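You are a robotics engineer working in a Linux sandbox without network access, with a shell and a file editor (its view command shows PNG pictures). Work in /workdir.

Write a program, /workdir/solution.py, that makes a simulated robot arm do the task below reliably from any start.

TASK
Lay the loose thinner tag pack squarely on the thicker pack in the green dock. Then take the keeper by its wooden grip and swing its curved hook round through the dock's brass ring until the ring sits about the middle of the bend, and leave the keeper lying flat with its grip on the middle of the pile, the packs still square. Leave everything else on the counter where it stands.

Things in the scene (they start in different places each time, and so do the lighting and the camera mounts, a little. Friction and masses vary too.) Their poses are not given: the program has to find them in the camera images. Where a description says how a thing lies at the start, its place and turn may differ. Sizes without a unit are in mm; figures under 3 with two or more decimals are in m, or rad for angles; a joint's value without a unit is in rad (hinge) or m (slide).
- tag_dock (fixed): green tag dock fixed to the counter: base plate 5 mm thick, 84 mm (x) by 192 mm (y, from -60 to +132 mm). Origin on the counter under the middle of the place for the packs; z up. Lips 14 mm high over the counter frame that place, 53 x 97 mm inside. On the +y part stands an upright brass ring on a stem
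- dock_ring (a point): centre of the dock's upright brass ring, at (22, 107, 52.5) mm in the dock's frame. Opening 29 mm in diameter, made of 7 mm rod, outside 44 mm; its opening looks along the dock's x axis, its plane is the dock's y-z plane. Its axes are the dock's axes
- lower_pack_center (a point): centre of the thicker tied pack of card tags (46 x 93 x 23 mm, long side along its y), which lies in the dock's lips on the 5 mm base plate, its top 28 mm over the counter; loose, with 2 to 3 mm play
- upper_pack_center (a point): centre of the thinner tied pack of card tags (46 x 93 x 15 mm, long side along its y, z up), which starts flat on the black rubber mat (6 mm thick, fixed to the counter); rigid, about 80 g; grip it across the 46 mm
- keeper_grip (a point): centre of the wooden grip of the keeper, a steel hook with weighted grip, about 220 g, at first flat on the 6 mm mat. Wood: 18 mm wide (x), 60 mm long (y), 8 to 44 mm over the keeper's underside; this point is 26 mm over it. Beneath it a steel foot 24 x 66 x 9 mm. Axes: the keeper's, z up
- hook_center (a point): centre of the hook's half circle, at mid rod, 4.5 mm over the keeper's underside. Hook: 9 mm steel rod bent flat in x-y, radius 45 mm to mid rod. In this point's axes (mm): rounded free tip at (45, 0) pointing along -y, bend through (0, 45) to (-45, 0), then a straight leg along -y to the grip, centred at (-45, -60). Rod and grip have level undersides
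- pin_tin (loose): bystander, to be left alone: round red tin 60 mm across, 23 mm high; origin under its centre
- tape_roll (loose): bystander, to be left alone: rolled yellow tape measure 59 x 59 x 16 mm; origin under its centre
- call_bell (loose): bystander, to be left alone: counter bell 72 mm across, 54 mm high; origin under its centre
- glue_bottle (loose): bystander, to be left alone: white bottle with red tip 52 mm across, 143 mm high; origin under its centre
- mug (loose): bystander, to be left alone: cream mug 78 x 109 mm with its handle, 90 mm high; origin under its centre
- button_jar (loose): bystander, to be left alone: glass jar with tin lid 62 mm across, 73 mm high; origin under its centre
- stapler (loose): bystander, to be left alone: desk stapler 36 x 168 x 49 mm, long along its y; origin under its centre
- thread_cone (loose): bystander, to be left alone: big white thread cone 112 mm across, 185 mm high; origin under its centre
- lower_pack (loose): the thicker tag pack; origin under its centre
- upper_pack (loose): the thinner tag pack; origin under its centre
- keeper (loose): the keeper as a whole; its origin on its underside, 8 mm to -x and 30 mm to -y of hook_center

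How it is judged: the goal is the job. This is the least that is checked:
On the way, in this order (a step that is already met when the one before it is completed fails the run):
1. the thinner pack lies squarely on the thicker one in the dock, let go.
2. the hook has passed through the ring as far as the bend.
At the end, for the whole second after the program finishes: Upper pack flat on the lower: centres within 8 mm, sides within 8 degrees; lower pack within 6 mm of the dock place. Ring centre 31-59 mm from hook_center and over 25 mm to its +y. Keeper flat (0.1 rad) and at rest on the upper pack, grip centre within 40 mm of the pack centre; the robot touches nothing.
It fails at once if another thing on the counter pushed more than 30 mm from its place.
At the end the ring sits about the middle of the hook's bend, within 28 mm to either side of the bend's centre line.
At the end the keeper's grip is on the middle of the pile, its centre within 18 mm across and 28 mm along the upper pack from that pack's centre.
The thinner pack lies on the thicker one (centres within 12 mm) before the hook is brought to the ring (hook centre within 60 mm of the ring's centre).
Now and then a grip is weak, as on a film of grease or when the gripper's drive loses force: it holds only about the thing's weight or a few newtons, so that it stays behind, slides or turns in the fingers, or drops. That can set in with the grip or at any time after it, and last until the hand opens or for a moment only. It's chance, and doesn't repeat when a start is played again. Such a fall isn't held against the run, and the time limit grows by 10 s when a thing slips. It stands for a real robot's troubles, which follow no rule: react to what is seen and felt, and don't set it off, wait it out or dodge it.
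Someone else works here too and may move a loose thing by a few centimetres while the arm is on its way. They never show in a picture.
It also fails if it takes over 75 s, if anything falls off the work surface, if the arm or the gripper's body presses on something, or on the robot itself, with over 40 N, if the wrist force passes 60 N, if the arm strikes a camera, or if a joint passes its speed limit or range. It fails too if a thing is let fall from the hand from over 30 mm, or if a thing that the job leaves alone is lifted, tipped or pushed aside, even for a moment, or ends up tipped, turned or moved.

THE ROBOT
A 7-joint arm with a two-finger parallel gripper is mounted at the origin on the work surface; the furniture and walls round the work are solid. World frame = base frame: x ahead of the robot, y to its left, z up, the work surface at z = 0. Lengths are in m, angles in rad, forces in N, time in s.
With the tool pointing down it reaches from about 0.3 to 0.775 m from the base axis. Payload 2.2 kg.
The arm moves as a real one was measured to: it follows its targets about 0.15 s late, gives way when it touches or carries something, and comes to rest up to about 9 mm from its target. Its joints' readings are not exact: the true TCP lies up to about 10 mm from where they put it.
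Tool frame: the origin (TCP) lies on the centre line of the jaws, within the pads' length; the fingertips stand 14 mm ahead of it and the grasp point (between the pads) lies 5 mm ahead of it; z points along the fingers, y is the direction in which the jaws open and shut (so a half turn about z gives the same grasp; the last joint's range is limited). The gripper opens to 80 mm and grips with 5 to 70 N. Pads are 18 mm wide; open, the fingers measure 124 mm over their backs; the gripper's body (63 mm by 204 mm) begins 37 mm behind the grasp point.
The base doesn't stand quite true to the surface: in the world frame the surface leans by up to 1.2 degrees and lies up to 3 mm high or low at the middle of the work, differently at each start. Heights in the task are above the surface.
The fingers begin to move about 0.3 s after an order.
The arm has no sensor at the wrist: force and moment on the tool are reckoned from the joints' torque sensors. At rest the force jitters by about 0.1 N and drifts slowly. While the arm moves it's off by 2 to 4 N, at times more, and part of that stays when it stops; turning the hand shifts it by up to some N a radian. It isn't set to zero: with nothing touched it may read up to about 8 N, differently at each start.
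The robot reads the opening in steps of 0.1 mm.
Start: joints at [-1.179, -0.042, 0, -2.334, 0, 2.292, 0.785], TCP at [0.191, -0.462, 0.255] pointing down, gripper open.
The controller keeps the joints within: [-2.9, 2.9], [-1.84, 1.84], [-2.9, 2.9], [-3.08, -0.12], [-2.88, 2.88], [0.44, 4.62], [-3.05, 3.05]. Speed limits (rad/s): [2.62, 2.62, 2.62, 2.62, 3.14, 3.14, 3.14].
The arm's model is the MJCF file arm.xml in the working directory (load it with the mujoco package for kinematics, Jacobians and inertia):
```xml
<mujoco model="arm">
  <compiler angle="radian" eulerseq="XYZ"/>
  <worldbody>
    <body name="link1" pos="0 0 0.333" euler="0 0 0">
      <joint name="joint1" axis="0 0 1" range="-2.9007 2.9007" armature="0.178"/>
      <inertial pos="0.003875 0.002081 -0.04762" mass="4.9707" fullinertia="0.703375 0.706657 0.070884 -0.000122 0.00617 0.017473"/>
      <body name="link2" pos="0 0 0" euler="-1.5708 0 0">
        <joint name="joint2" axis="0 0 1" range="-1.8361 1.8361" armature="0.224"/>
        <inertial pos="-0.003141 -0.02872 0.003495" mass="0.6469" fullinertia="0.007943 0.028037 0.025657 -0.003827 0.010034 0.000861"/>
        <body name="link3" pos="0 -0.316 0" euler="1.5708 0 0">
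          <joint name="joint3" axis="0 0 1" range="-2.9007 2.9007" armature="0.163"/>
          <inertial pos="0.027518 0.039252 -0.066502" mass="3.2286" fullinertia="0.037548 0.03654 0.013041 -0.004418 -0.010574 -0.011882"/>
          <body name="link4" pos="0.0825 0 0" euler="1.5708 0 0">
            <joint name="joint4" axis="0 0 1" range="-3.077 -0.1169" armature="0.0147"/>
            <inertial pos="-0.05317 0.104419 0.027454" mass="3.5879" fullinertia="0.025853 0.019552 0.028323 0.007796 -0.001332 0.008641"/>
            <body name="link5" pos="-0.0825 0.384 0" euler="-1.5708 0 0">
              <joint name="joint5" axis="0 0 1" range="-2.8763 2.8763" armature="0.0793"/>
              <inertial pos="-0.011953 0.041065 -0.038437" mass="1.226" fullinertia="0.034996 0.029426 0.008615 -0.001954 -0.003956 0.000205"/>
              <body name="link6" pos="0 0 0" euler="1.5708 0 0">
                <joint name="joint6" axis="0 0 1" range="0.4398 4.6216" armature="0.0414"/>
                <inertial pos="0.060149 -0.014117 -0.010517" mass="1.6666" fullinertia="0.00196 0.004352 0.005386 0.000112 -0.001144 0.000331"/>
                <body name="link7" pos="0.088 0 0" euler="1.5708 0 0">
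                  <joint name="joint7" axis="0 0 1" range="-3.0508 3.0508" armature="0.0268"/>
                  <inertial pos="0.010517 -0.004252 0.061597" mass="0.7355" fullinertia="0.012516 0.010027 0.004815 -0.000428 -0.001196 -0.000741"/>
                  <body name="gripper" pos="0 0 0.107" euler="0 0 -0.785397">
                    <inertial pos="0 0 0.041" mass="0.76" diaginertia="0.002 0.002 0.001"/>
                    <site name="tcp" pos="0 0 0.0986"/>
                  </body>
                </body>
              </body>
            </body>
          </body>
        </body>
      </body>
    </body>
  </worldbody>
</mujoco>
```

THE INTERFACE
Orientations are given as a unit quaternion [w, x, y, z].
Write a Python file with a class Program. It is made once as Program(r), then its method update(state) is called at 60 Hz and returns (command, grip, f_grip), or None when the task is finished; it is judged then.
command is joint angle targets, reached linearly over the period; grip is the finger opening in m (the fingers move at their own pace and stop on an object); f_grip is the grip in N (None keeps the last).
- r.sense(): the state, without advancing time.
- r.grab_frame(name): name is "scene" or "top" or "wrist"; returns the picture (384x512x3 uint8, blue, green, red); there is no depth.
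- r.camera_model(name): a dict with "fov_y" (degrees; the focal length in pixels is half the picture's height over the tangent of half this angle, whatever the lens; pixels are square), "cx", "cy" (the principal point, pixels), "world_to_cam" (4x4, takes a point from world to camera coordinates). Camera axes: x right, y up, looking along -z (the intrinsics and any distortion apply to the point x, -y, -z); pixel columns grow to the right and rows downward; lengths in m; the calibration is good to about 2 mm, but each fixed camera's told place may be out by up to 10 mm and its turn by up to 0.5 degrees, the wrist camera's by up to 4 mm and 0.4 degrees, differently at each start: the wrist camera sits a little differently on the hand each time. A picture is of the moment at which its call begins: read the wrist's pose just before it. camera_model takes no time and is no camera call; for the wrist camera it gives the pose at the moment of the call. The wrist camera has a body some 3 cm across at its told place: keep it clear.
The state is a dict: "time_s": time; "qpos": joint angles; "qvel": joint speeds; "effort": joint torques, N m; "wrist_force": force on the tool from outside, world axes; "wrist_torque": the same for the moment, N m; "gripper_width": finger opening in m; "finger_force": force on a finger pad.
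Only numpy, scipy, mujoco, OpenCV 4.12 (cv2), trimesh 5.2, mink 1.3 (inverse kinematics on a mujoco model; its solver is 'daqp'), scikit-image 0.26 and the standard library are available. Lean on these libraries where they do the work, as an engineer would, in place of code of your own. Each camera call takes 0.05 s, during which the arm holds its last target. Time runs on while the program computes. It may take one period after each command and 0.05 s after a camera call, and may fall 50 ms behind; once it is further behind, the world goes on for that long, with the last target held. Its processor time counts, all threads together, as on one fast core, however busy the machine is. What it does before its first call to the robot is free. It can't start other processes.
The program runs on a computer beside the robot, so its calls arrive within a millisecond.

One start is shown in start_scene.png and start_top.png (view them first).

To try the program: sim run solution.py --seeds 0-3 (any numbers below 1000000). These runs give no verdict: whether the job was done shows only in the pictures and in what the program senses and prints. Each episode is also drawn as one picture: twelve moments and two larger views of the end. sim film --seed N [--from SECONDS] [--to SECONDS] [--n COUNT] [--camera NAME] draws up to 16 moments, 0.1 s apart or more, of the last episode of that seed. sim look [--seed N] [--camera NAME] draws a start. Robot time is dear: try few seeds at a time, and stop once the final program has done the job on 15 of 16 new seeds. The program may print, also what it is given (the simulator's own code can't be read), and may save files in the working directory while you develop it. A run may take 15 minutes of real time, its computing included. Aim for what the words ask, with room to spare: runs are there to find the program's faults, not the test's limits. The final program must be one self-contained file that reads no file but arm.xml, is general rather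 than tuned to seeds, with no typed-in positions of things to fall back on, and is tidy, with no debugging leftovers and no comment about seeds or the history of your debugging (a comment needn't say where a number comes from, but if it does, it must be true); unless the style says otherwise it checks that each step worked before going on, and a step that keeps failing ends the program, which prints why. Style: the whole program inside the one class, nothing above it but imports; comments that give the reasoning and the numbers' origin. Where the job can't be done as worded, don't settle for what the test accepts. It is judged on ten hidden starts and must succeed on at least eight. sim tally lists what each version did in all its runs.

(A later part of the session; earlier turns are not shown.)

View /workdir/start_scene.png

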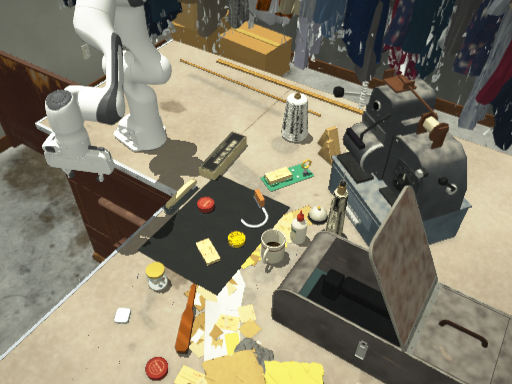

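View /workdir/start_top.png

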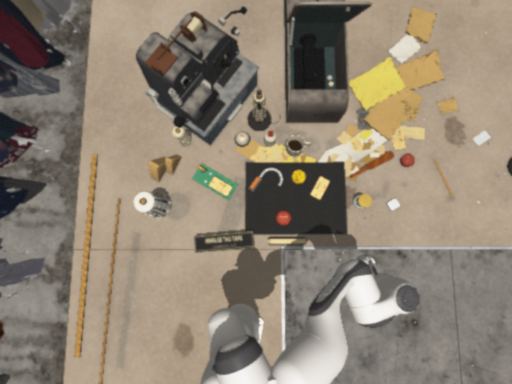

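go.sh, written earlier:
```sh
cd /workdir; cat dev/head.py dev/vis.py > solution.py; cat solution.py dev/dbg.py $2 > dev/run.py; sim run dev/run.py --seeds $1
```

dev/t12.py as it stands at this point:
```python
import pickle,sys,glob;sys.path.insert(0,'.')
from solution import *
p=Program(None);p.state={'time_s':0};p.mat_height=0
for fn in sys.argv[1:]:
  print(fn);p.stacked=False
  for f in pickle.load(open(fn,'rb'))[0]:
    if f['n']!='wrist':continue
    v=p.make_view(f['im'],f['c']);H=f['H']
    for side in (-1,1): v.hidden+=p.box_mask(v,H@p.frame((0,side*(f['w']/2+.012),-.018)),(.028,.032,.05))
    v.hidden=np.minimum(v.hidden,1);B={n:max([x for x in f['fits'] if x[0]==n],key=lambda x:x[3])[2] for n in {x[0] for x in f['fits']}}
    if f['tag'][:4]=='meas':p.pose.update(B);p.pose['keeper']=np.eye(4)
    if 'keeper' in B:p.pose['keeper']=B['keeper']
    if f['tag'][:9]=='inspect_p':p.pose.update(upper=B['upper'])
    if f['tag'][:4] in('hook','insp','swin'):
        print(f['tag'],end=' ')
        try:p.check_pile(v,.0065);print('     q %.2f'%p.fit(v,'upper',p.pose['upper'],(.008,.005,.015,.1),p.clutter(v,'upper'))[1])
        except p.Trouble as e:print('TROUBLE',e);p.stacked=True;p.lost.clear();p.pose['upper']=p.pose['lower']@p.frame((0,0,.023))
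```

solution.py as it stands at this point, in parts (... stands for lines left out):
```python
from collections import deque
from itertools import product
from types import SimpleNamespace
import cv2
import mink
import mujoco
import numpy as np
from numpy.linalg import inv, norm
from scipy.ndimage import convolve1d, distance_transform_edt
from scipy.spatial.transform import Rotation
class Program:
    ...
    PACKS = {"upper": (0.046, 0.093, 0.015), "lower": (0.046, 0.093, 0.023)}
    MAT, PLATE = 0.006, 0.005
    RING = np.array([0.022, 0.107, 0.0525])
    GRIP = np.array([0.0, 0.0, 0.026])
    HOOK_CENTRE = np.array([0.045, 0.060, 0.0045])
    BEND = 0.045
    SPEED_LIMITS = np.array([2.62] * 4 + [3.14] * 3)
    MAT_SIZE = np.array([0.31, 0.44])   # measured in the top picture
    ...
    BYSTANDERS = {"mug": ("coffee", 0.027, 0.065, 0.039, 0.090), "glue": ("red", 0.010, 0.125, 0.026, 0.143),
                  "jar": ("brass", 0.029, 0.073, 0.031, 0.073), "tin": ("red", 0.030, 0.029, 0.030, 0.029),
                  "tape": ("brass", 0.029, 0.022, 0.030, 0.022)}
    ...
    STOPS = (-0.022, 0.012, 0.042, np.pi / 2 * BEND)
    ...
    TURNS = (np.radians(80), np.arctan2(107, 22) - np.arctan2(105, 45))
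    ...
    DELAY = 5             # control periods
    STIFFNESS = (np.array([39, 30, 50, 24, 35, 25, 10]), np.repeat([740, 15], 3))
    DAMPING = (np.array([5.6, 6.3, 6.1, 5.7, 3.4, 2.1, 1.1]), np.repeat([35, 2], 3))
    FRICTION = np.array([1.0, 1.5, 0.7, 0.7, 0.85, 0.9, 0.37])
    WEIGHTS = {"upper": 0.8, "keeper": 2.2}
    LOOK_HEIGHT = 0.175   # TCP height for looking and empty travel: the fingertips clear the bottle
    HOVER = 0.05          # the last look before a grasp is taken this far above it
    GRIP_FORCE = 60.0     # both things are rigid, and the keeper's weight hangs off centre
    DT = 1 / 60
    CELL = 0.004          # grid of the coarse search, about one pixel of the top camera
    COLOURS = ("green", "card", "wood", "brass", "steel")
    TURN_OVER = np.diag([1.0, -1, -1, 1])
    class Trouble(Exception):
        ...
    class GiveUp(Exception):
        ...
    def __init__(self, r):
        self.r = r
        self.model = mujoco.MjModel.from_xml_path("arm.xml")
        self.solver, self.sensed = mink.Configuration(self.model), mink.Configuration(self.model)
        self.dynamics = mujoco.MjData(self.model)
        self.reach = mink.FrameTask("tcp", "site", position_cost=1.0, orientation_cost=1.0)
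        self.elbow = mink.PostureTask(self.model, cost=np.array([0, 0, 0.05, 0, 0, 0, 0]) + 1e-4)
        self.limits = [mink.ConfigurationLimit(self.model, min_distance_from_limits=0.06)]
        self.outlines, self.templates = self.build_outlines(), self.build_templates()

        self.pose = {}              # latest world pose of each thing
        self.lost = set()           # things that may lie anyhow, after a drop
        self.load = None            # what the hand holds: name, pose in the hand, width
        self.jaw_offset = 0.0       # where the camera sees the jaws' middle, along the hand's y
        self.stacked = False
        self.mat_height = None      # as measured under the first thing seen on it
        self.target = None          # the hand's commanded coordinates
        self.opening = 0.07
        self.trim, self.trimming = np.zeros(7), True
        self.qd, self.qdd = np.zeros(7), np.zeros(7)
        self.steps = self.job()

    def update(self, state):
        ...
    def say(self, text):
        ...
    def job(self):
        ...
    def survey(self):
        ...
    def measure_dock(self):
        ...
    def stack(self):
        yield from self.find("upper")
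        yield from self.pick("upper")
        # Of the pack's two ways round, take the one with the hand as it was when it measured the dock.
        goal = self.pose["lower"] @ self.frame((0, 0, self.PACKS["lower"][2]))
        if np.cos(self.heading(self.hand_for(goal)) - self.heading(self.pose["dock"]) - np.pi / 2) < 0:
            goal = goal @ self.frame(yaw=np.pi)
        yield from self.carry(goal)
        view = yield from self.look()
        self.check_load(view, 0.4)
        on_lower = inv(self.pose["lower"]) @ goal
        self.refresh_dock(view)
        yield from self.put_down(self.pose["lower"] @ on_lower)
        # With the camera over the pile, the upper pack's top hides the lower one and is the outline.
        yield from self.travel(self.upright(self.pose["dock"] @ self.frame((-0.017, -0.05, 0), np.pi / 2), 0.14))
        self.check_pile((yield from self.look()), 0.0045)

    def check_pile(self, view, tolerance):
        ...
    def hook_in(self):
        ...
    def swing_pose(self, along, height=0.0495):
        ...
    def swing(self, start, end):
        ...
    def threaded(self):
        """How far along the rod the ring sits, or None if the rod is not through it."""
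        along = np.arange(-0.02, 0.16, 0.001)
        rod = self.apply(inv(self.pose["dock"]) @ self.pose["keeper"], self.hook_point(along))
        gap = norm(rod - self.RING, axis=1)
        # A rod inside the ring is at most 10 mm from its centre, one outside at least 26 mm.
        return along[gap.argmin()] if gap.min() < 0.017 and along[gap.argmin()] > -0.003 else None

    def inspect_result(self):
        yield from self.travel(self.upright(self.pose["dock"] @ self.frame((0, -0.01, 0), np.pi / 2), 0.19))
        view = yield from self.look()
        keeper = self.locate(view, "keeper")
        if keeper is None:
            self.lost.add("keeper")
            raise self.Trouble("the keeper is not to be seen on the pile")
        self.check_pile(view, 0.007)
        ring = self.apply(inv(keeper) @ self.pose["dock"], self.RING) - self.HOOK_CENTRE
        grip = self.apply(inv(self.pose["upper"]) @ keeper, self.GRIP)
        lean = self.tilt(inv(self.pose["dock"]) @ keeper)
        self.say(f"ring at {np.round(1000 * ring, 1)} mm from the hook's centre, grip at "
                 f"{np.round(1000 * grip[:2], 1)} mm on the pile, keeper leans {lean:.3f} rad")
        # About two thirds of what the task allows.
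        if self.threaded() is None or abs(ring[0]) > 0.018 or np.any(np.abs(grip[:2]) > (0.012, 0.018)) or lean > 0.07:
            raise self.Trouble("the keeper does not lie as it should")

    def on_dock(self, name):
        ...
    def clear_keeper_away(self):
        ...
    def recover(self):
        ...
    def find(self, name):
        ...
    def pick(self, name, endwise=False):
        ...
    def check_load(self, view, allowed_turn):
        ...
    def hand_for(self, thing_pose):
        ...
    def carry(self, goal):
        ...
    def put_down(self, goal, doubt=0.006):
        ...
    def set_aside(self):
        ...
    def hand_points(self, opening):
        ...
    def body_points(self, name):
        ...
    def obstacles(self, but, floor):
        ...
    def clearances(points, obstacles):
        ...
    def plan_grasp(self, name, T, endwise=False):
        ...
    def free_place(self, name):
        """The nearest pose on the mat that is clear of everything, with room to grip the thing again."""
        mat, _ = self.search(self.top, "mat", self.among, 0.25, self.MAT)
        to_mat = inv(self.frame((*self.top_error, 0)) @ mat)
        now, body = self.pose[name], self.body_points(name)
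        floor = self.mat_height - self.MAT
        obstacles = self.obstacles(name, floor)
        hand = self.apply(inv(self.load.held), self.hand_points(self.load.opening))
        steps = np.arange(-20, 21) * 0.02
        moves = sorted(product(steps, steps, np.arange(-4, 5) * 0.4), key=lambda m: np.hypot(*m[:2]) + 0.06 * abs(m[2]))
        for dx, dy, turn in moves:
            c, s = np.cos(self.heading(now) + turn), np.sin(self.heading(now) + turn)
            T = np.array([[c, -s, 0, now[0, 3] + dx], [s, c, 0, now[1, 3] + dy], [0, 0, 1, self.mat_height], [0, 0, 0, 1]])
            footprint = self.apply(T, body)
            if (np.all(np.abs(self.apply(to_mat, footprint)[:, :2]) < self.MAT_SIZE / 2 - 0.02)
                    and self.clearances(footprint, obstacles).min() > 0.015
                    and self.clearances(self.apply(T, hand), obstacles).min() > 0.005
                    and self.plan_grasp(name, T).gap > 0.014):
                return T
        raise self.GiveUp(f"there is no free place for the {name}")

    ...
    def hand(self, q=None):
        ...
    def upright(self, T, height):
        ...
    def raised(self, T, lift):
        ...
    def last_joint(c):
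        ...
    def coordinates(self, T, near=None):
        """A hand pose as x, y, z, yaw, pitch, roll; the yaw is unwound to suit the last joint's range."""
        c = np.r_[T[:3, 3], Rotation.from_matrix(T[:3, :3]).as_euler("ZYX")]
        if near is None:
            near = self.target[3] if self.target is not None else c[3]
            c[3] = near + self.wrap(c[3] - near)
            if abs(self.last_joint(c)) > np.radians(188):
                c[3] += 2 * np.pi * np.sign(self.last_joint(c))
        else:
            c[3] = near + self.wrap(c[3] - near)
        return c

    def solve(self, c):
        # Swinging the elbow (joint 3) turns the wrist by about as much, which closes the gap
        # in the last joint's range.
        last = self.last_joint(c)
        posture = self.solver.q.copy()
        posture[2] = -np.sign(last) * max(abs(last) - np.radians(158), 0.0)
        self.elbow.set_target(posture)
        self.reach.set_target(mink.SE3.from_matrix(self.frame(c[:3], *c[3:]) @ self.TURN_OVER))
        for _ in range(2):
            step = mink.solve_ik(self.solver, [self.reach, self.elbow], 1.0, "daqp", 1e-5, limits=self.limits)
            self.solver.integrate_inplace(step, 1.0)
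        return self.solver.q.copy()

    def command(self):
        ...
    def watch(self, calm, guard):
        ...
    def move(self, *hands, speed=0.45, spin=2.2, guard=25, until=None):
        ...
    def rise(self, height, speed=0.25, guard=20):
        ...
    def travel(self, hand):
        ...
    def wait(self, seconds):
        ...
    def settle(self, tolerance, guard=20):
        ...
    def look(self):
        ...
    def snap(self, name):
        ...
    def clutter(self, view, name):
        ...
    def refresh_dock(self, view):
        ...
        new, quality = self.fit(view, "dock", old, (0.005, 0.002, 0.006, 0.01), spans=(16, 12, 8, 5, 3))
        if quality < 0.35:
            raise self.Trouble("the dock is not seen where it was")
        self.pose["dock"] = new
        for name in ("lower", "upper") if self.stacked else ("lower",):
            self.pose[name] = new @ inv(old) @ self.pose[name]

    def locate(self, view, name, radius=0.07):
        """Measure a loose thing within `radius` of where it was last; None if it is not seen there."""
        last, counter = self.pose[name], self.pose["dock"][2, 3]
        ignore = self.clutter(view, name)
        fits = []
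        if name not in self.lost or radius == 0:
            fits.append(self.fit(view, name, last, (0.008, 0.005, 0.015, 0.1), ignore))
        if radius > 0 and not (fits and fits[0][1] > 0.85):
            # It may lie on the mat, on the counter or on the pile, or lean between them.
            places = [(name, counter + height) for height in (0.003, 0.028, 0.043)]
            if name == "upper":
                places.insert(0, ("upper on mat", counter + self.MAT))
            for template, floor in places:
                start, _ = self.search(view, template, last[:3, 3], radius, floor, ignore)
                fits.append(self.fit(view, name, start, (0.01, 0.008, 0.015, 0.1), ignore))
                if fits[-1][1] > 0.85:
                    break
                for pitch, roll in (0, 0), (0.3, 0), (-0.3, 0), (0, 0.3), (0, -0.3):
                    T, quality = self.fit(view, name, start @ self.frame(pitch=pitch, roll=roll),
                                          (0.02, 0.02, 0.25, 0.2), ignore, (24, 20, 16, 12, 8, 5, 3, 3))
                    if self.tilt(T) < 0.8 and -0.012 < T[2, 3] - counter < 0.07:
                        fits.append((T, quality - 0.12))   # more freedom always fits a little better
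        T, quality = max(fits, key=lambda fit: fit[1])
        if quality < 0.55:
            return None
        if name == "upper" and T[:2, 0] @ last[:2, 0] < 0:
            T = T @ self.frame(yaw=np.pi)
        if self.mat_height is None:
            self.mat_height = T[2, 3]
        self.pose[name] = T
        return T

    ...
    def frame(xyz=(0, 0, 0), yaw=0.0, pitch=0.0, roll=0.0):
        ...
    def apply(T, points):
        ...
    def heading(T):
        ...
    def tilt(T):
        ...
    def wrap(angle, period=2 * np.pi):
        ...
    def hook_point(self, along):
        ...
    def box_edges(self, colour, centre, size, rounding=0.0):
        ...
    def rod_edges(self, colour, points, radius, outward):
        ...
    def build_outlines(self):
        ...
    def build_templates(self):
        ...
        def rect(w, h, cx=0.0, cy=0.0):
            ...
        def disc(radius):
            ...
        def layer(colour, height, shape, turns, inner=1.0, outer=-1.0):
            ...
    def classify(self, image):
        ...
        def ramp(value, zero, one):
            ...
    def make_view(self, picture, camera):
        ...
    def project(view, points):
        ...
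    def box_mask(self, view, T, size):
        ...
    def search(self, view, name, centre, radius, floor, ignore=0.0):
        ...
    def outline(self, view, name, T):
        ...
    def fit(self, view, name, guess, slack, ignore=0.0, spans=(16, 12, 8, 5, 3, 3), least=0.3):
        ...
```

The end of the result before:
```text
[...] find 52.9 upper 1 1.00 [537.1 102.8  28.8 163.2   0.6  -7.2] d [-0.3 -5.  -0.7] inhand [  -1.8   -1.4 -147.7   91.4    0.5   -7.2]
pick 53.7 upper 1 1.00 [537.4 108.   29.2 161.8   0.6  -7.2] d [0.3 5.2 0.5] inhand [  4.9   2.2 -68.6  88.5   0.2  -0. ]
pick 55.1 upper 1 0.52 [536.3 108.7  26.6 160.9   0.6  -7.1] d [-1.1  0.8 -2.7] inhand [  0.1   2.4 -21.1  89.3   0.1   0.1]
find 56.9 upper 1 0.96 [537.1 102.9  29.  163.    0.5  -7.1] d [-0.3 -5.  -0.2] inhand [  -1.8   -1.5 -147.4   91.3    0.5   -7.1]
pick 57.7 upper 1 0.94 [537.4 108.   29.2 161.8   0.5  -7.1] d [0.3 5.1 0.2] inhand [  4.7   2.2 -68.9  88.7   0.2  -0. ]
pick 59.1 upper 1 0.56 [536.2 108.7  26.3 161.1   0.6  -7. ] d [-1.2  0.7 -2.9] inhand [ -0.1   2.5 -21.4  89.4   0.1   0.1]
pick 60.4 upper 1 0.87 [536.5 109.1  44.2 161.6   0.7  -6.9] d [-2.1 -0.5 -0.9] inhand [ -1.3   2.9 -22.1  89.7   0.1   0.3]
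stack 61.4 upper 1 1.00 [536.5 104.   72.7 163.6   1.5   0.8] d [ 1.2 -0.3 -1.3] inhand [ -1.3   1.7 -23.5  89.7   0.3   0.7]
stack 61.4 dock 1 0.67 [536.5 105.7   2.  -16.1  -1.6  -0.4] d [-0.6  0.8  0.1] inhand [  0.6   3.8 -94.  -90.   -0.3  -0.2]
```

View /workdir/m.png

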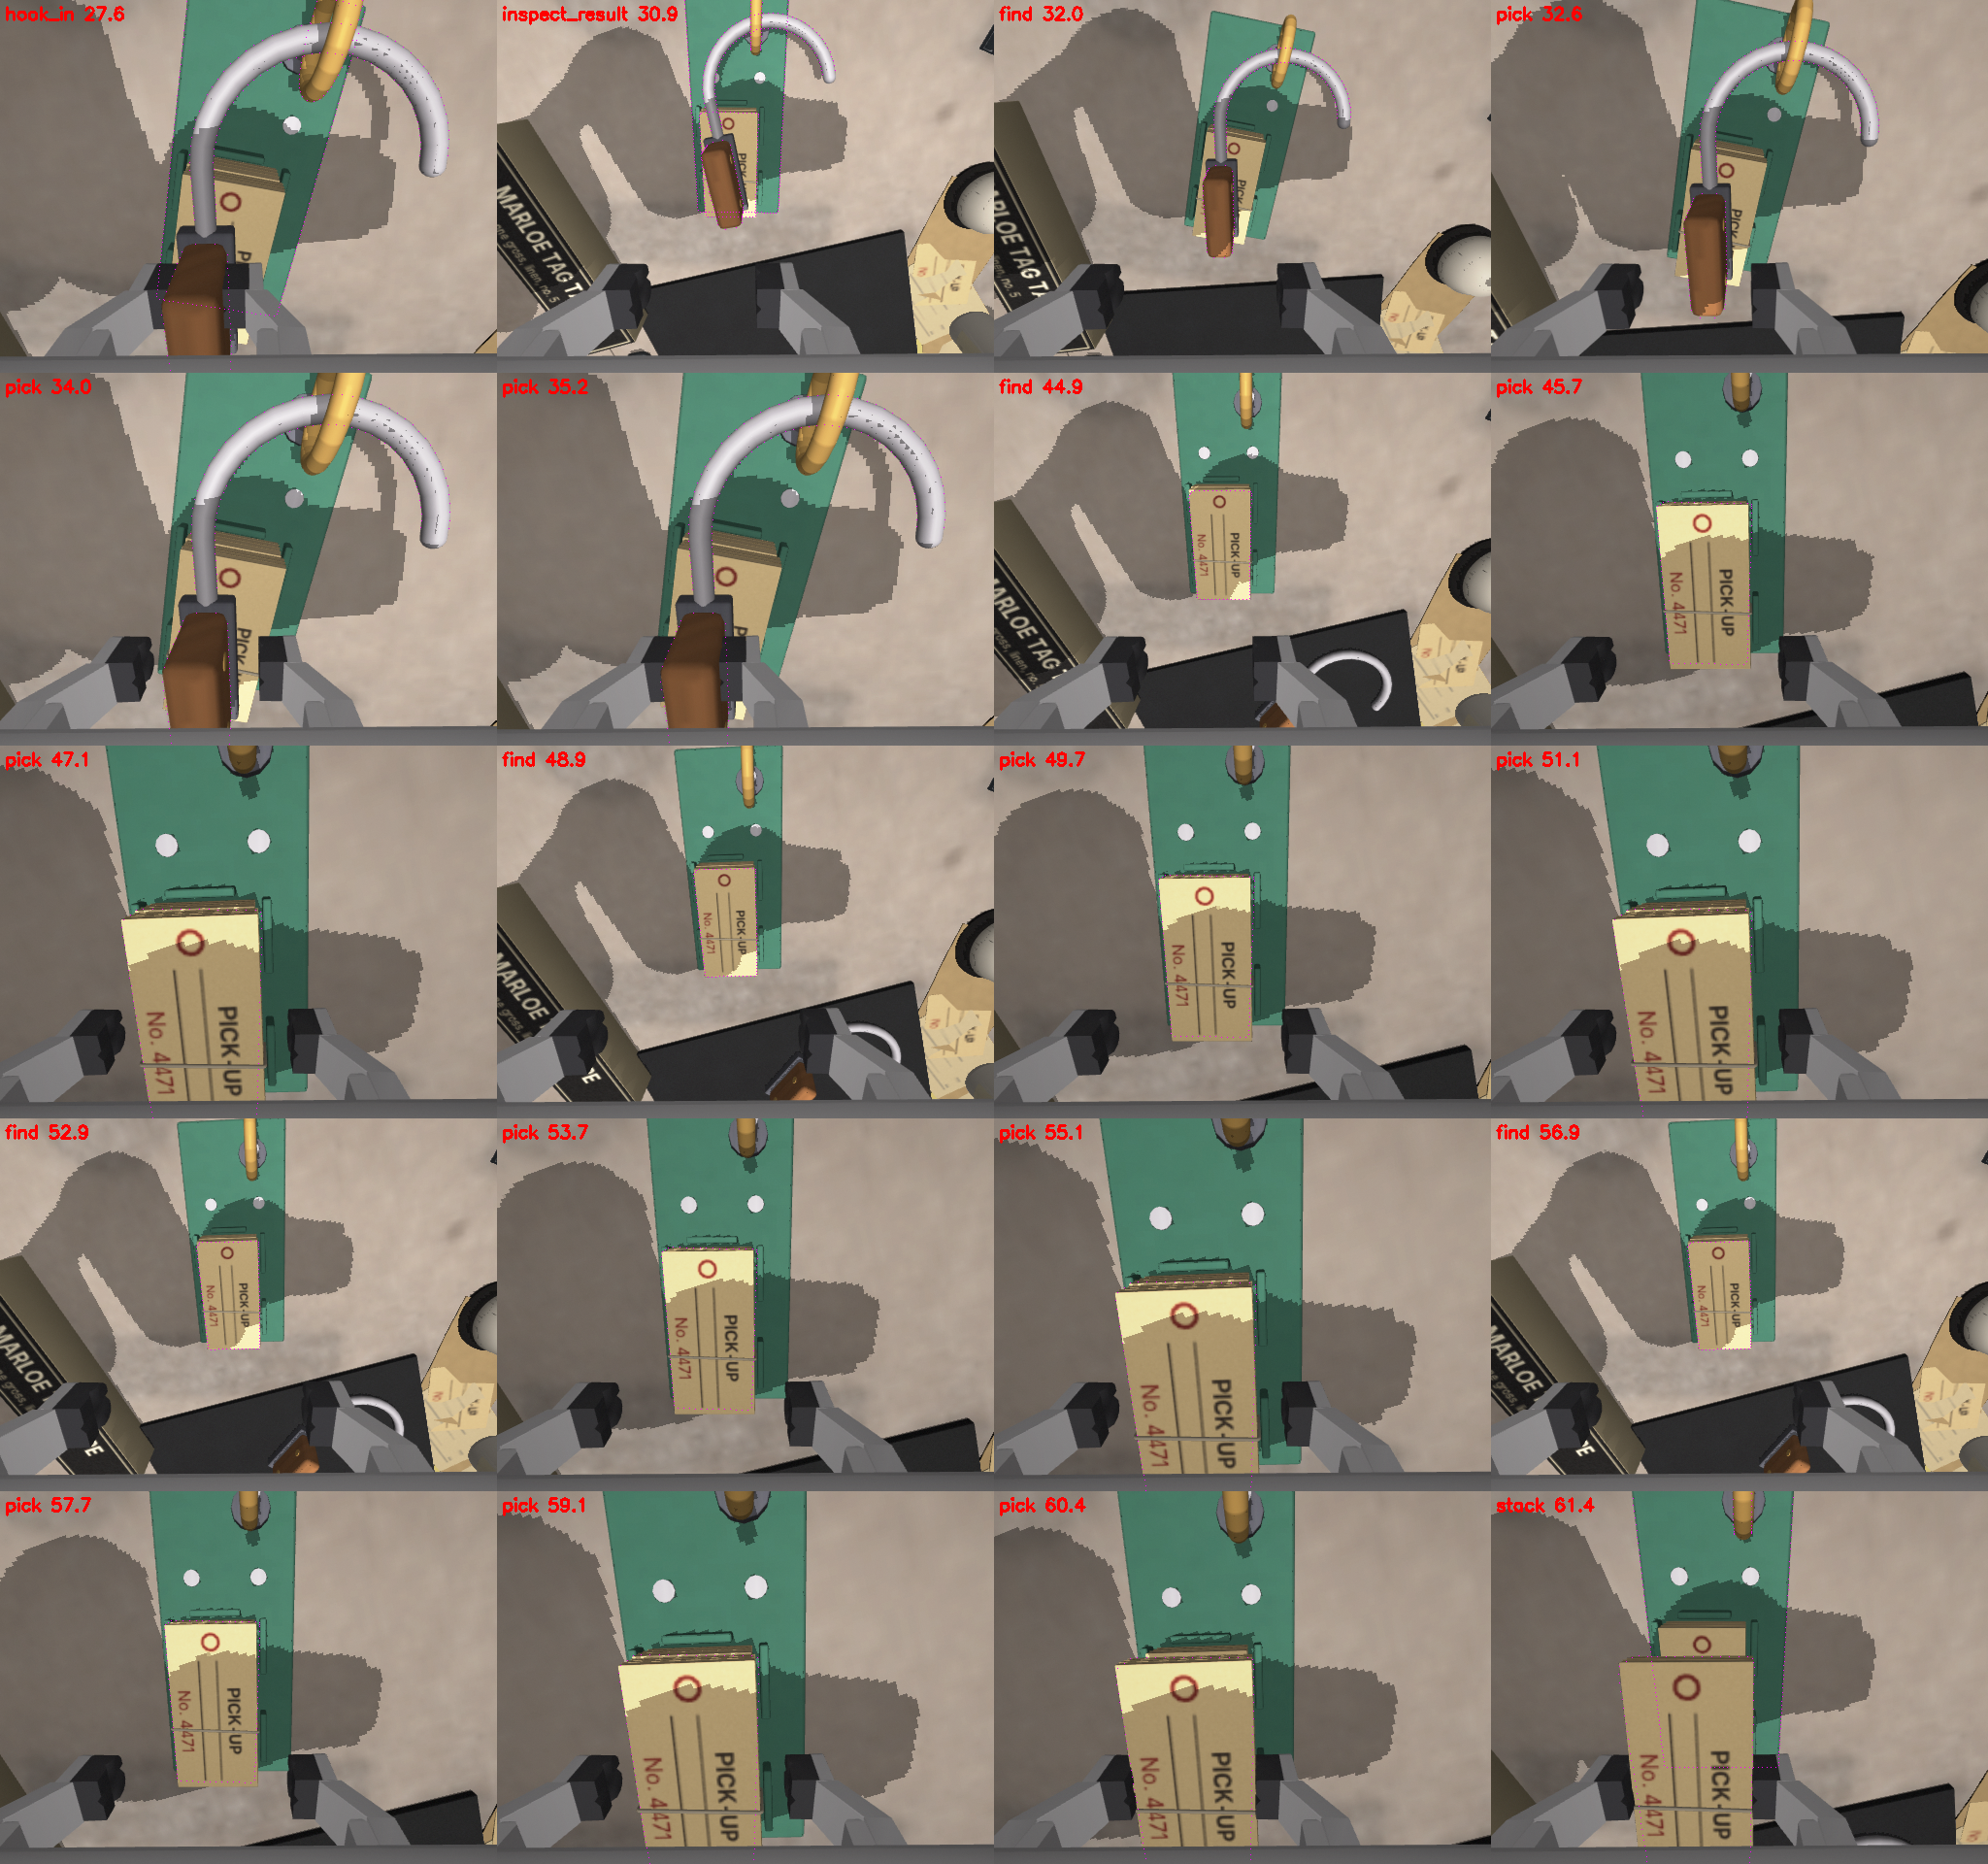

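```bash
cd /workdir; python - <<'E'
exec(open('dev/ed.py').read())
s=open('dev/head.py').read()
s=rep(s,'''        # With the camera over the pile, the upper pack's top hides the lower one and is the outline.
        yield from self.travel(self.upright(self.pose["dock"] @ self.frame((-0.017, -0.05, 0), np.pi / 2), 0.14))
        self.check_pile((yield from self.look()), 0.0045)
''','''        yield from self.inspect_pile(0.0045)

    def inspect_pile(self, tolerance):
        # With the camera over the pile, the upper pack's top hides the lower one and is the outline.
        yield from self.travel(self.upright(self.pose["dock"] @ self.frame((-0.017, -0.05, 0), np.pi / 2), 0.135))
        self.check_pile((yield from self.look()), tolerance)
''')
s=cut(s,'    def inspect_result','        ring = self.apply(inv(keeper)','''    def inspect_result(self):
        yield from self.inspect_pile(0.007)
        yield from self.travel(self.upright(self.pose["dock"] @ self.frame((0, 0.01, 0), np.pi / 2), 0.16))
        view = yield from self.look()
        self.refresh_dock(view)
        keeper = self.locate(view, "keeper")
        if keeper is None:
            self.lost.add("keeper")
            raise self.Trouble("the keeper is not to be seen on the pile")
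''')
s=rep(s,'''    def locate(self, view''','''    def fit_at_rest(self, view, name, guess, ignore):
        """Fit a thing whose tilt is known well. A pack with its centre over the lower one lies flat on it."""
        lower, size = self.pose["lower"], np.array(self.PACKS["lower"])
        on_lower = inv(lower) @ guess
        if name == "upper" and np.all(np.abs(on_lower[:2, 3]) < size[:2] / 2 - 0.003):
            flat = lower @ self.frame((*on_lower[:2, 3], size[2]), self.heading(on_lower))
            return self.fit(view, name, flat, (0.008, 0.001, 0.003, 0.1), ignore, least=0.15)
        return self.fit(view, name, guess, (0.01, 0.006, 0.015, 0.1), ignore)

    def locate(self, view''')
s=rep(s,'self.fit(view, name, last, (0.008, 0.005, 0.015, 0.1), ignore)','self.fit_at_rest(view, name, last, ignore)')
s=rep(s,'self.fit(view, name, start, (0.01, 0.008, 0.015, 0.1), ignore)','self.fit_at_rest(view, name, start, ignore)')
s=rep(s,'''fits[0][1] > 0.85)''','fits[0][1] > 0.8)')
s=cut(s,'            for template, floor in places:','        T, quality = max(fits','''            starts = []
            for template, floor in places:
                starts.append(self.search(view, template, last[:3, 3], radius, floor, ignore)[0])
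                fits.append(self.fit_at_rest(view, name, starts[-1], ignore))
                if fits[-1][1] > 0.85:
                    break
            else:
                for start, (pitch, roll) in product(starts, ((0, 0), (0.35, 0), (-0.35, 0), (0, 0.3), (0, -0.3))):
                    T, quality = self.fit(view, name, start @ self.frame(pitch=pitch, roll=roll),
                                          (0.02, 0.02, 0.25, 0.2), ignore, (24, 20, 16, 12, 8, 5, 3, 3))
                    if self.tilt(T) < 0.8 and -0.012 < T[2, 3] - counter < 0.07:
                        fits.append((T, quality - 0.15))   # more freedom always fits a little better
''')
s=rep(s,'position_cost=1.0','position_cost=10.0')
s=rep(s,'np.radians(188)','np.radians(184)')
s=rep(s,'-np.sign(last) * max(abs(last) - np.radians(158), 0.0)','-np.sign(last) * max(abs(last) - np.radians(150), 0.0)')
s=rep(s,'''                    and self.plan_grasp(name, T).gap > 0.014):''','''                    and abs(self.last_joint(self.coordinates(self.hand_for(T)))) < np.radians(165)
                    and self.plan_grasp(name, T).gap > 0.014):''')
open('dev/head.py','w').write(s)
E
cat dev/head.py dev/vis.py > solution.py
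cat > dev/t13.py <<'E'
import sys;sys.path.insert(0,'.')
from solution import *
np.set_printoptions(precision=1,suppress=True,linewidth=200)
p=Program(None)
for r in (.38,.45,.55,.7):
  for z in (.03,.08,.175,.3):
    o=[]
    for last in (184,-184):
        p.solver.update(np.array([0,0,0,-2.3,0,2.3,.785]))
        for a in np.linspace(0,1,60): c=np.array([r,0,z,np.radians(45-last*a),0,0]);q=p.solve(c)
        H=p.hand(q);o+=[norm(H[:3,3]-c[:3])*1e3,np.degrees(p.wrap(p.heading(H)-c[3])),*np.degrees(q[[0,2,6]])]
    print(r,z,np.array(o))
E
python dev/t13.py; sed -i "s/in('hook','insp','swin')/in('hook','insp')/" dev/t12.py; python dev/t12.py data/r23498.pk data/r23524.pk data/r23439.pk data/r23529.pk data/r23507.pk | paste - -
```

```text
0.38 0.03 [   0.    -0.    46.5  -34.   140.9    0.     0.   -46.5   34.  -140.9]
0.38 0.08 [   0.     0.    38.3  -34.   171.2    0.    -0.   -38.3   34.  -171.2]
0.38 0.175 [   0.3    0.5  -32.7   35.2  171.4    0.3   -0.5   32.7  -35.2 -171.4]
0.38 0.3 [   0.1    0.3  -26.4   25.5  171.4    0.1   -0.3   26.4  -25.5 -171.4]
0.45 0.03 [   0.    -0.    42.4  -34.   148.1    0.     0.   -42.4   34.  -148.1]
0.45 0.08 [   0.    -0.    38.5  -34.   164.9    0.     0.   -38.5   34.  -164.9]
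0.45 0.175 [   1.4    3.2    1.5   -2.6  171.4    1.4   -3.5   -1.5    2.6 -171.4]
0.45 0.3 [   0.3    0.5  -42.3   40.6  171.4    0.3   -0.5   42.3  -40.6 -171.4]
0.55 0.03 [   0.    -0.    37.3  -34.   154.5    0.     0.   -37.3   34.  -154.5]
0.55 0.08 [   0.    -0.    35.9  -34.   162.3    0.     0.   -35.9   34.  -162.3]
0.55 0.175 [   0.     0.    41.9  -42.2  171.4    0.    -0.   -41.9   42.2 -171.4]
0.55 0.3 [   0.3    0.1   78.6  -82.2  171.4    0.3   -0.1  -78.6   82.2 -171.4]
0.7 0.03 [   0.    -0.    27.5  -34.   163.2    0.     0.   -27.5   34.  -163.2]
0.7 0.08 [   0.    -0.    27.5  -34.   165.3    0.     0.   -27.5   34.  -165.3]
0.7 0.175 [   0.    -0.    27.   -34.   169.6    0.     0.   -27.    34.  -169.6]
0.7 0.3 [   0.     0.    30.5  -40.8  171.4    0.    -0.   -30.5   40.8 -171.4]
data/r23498.pk	hook_in 23.7 
Traceback (most recent call last):
  File "/workdir/dev/t12.py", line 16, in <module>
    try:p.check_pile(v,.0065);print('     q %.2f'%p.fit(v,'upper',p.pose['upper'],(.008,.005,.015,.1),p.clutter(v,'upper'))[1])
        ~~~~~~~~~~~~^^^^^^^^^
  File "/workdir/solution.py", line 184, in check_pile
    upper, self.stacked = self.locate(view, "upper"), False
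                          ~~~~~~~~~~~^^^^^^^^^^^^^^^
  File "/workdir/solution.py", line 740, in locate
    last, counter = self.pose[name], self.pose["dock"][2, 3]
                    ~~~~~~~~~^^^^^^
KeyError: 'upper'
```

```bash
cd /workdir; python - <<'E'
exec(open('dev/ed.py').read())
s=open('dev/head.py').read()
s=rep(s,'''        self.solver, self.sensed''','''        # The last joint only turns the hand about the TCP, so it is solved freely and clipped afterwards.
        self.last_range = self.model.jnt_range[6] * 0.98
        self.model.jnt_range[6] *= 2
        self.solver, self.sensed''')
s=rep(s,'position_cost=10.0','position_cost=1.0')
s=rep(s,'        return self.solver.q.copy()\n','        return np.r_[self.solver.q[:6], np.clip(self.solver.q[6], *self.last_range)]\n')
s=rep(s,'''        # Swinging the elbow (joint 3) turns the wrist by about as much, which closes the gap
        # in the last joint's range.''','''        # With the hand down at the counter, swinging the elbow (joint 3) turns the wrist by nearly
        # as much, which closes the gap in the last joint's range.''')
open('dev/head.py','w').write(s)
E
cat dev/head.py dev/vis.py > solution.py; python dev/t13.py; sed -i "s/f\['tag'\]\[:9\]=='inspect_p'/f['tag'][:5]=='stack' and 'dock' not in B/; s/in('hook','insp')/in('hook','insp') or (f['tag'][:5]=='stack' and 'upper' in B and f['w']>.05)/; s/p.pose.update(B);p.pose\['keeper'\]=np.eye(4)/p.pose.update(B);p.pose['keeper']=np.eye(4);p.pose['upper']=B['lower']@p.frame((0,0,.023))/" dev/t12.py;  python dev/t12.py data/r23498.pk data/r23524.pk data/r23439.pk data/r23529.pk data/r23507.pk
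```

```text
0.38 0.03 [   0.    -0.    46.5  -34.   140.9    0.     0.   -46.5   34.  -140.9]
0.38 0.08 [   0.     0.    38.3  -34.   171.2    0.    -0.   -38.3   34.  -171.2]
0.38 0.175 [   0.    22.9   31.4  -34.   171.3    0.   -22.9  -31.4   34.  -171.3]
0.38 0.3 [   0.    29.4   35.3  -34.   171.3    0.   -29.4  -35.3   34.  -171.3]
0.45 0.03 [   0.    -0.    42.4  -34.   148.1    0.     0.   -42.4   34.  -148.1]
0.45 0.08 [   0.    -0.    38.5  -34.   164.9    0.     0.   -38.5   34.  -164.9]
0.45 0.175 [   0.    13.6   33.9  -34.   171.3    0.   -13.6  -33.9   34.  -171.3]
0.45 0.3 [   0.    21.8   35.2  -34.   171.3    0.   -21.8  -35.2   34.  -171.3]
0.55 0.03 [   0.    -0.    37.3  -34.   154.5    0.     0.   -37.3   34.  -154.5]
0.55 0.08 [   0.    -0.    35.9  -34.   162.3    0.     0.   -35.9   34.  -162.3]
0.55 0.175 [   0.     3.3   33.8  -34.   171.3    0.    -3.3  -33.8   34.  -171.3]
0.55 0.3 [   0.    11.4   33.6  -34.   171.3    0.   -11.4  -33.6   34.  -171.3]
0.7 0.03 [   0.    -0.    27.5  -34.   163.2    0.     0.   -27.5   34.  -163.2]
0.7 0.08 [   0.    -0.    27.5  -34.   165.3    0.     0.   -27.5   34.  -165.3]
0.7 0.175 [   0.    -0.    27.   -34.   169.6    0.     0.   -27.    34.  -169.6]
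0.7 0.3 [   0.     2.5   25.8  -34.   171.3    0.    -2.5  -25.8   34.  -171.3]
data/r23498.pk
stack 14.5   0.0 s  packs 0.7 mm and 0.1 deg apart
     q 0.99
hook_in 23.7   0.0 s  packs 0.2 mm and 0.1 deg apart
     q 0.97
hook_in 29.2   0.0 s  packs 0.9 mm and 0.1 deg apart
     q 0.81
inspect_result 32.6   0.0 s  packs 0.5 mm and 0.2 deg apart
     q 0.59
data/r23524.pk
stack 13.9   0.0 s  packs 2.0 mm and 0.2 deg apart
     q 1.00
hook_in 24.3   0.0 s  packs 1.8 mm and 0.2 deg apart
     q 1.00
hook_in 29.8   0.0 s  packs 2.0 mm and 0.1 deg apart
     q 0.63
inspect_result 33.2   0.0 s  packs 2.1 mm and 0.1 deg apart
     q 0.81
stack 56.0   0.0 s  packs 4.1 mm and 0.3 deg apart
     q 1.00
hook_in 63.8   0.0 s  packs 3.8 mm and 1.6 deg apart
     q 1.00
hook_in 69.2   0.0 s  packs 4.0 mm and 1.5 deg apart
     q 0.59
inspect_result 72.6   0.0 s  packs 4.5 mm and 2.0 deg apart
     q 0.70
data/r23439.pk
stack 12.9   0.0 s  packs 1.2 mm and 0.1 deg apart
     q 0.98
hook_in 32.9   0.0 s  packs 0.5 mm and 0.2 deg apart
     q 1.00
hook_in 38.3   0.0 s  packs 1.3 mm and 0.1 deg apart
     q 0.67
inspect_result 41.7 TROUBLE packs 1.2 mm and 1.1 deg apart
data/r23529.pk
stack 14.4   0.0 s  packs 1.4 mm and 0.3 deg apart
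     q 1.00
hook_in 22.1   0.0 s  packs 1.0 mm and 0.2 deg apart
     q 1.00
hook_in 27.6   0.0 s  packs 1.3 mm and 0.2 deg apart
     q 0.63
inspect_result 30.9   0.0 s  packs 1.5 mm and 0.1 deg apart
     q 0.44
stack 65.1   0.0 s  packs 2.1 mm and 0.5 deg apart
     q 1.00
hook_in 72.3   0.0 s  packs 1.7 mm and 0.5 deg apart
     q 1.00
data/r23507.pk
stack 13.5   0.0 s  packs 1.2 mm and 0.2 deg apart
     q 1.00
hook_in 22.5   0.0 s  packs 1.0 mm and 0.2 deg apart
     q 1.00
hook_in 27.9   0.0 s  packs 0.8 mm and 0.1 deg apart
     q 0.70
inspect_result 31.2   0.0 s  packs 1.6 mm and 0.3 deg apart
     q 0.19
```

```bash
cd /workdir; python - <<'E'
exec(open('dev/ed.py').read())
s=open('dev/head.py').read()
s=rep(s,'''            else:
                for start, (pitch, roll) in''','''            if max(quality for _, quality in fits) < (0.85 if name in self.lost else 0.6):
                for start, (pitch, roll) in''')
open('dev/head.py','w').write(s)
E
cat > dev/inj.tpl <<'E'

Base2 = Program
class Program(Base2):
    plan = PLAN
    t_inj = None
    def arm(s, key):
        if key in s.plan: s.t_inj = s.state['time_s'] + s.plan.pop(key); s.say('inject ' + key)
    def carry(s, goal):
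        s.arm('carry ' + s.load.name)
        yield from super().carry(goal)
        s.arm('carried ' + s.load.name)
    def swing(s, a, b):
        s.arm('swing %.3f' % a)
        yield from super().swing(a, b)
    def update(s, st):
        out = super().update(st)
        if out and s.t_inj is not None and s.load and s.t_inj < st['time_s'] < s.t_inj + 0.22:
            return out[0], s.load.width + 0.004, out[2]
        return out
E
cat > dev/inj.sh <<'E'
cd /workdir; sed "s/PLAN/$2/" dev/inj.tpl > dev/inj.py; sh dev/go.sh $1 dev/inj.py | grep -v drawn
E
sh dev/inj.sh 202 "{'carried upper':0.0,'swing 0.012':0.5}"; sh dev/inj.sh 200 "{'carry upper':1.2,'carried keeper':0.0}"
```

```text
seed 202: stopped at 42.47 s: the force at the wrist passed 60 N (42.47 s, 1.62 s of it while the program computed)
  peaks (forces smoothed over 0.04 s; joint_speed as a share of its limit): {'wrist_N': 60.09, 'joint_speed': 0.72}
  printed:
     10.8 s  inject carried upper
     11.7 s  trouble: the upper slipped out of the fingers
     22.6 s  packs 0.8 mm and 0.2 deg apart
     31.7 s  packs 0.9 mm and 0.3 deg apart
     33.9 s  inject swing 0.012
     35.5 s  trouble: the keeper slid 13 mm and turned 22 deg in the fingers
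     40.3 s  trouble while recovering: the hand met 28 N
     41.5 s  trouble while recovering: the hand met 26 N
1 run
seed 200: ran (44.94 s, 2.52 s of it while the program computed)
  peaks (forces smoothed over 0.04 s; joint_speed as a share of its limit): {'wrist_N': 15.84, 'joint_speed': 0.71}
  printed:
      8.2 s  inject carry upper
     10.4 s  trouble: the upper slipped out of the fingers
     21.5 s  packs 2.0 mm and 0.8 deg apart
     27.3 s  trouble: the keeper slid 11 mm and turned 5 deg in the fingers
     38.4 s  inject carried keeper
     38.4 s  packs 1.7 mm and 0.8 deg apart
     39.4 s  trouble: the keeper slipped out of the fingers
     43.0 s  giving up: the keeper is nowhere to be seen
    data/r23791.pk
1 run
```

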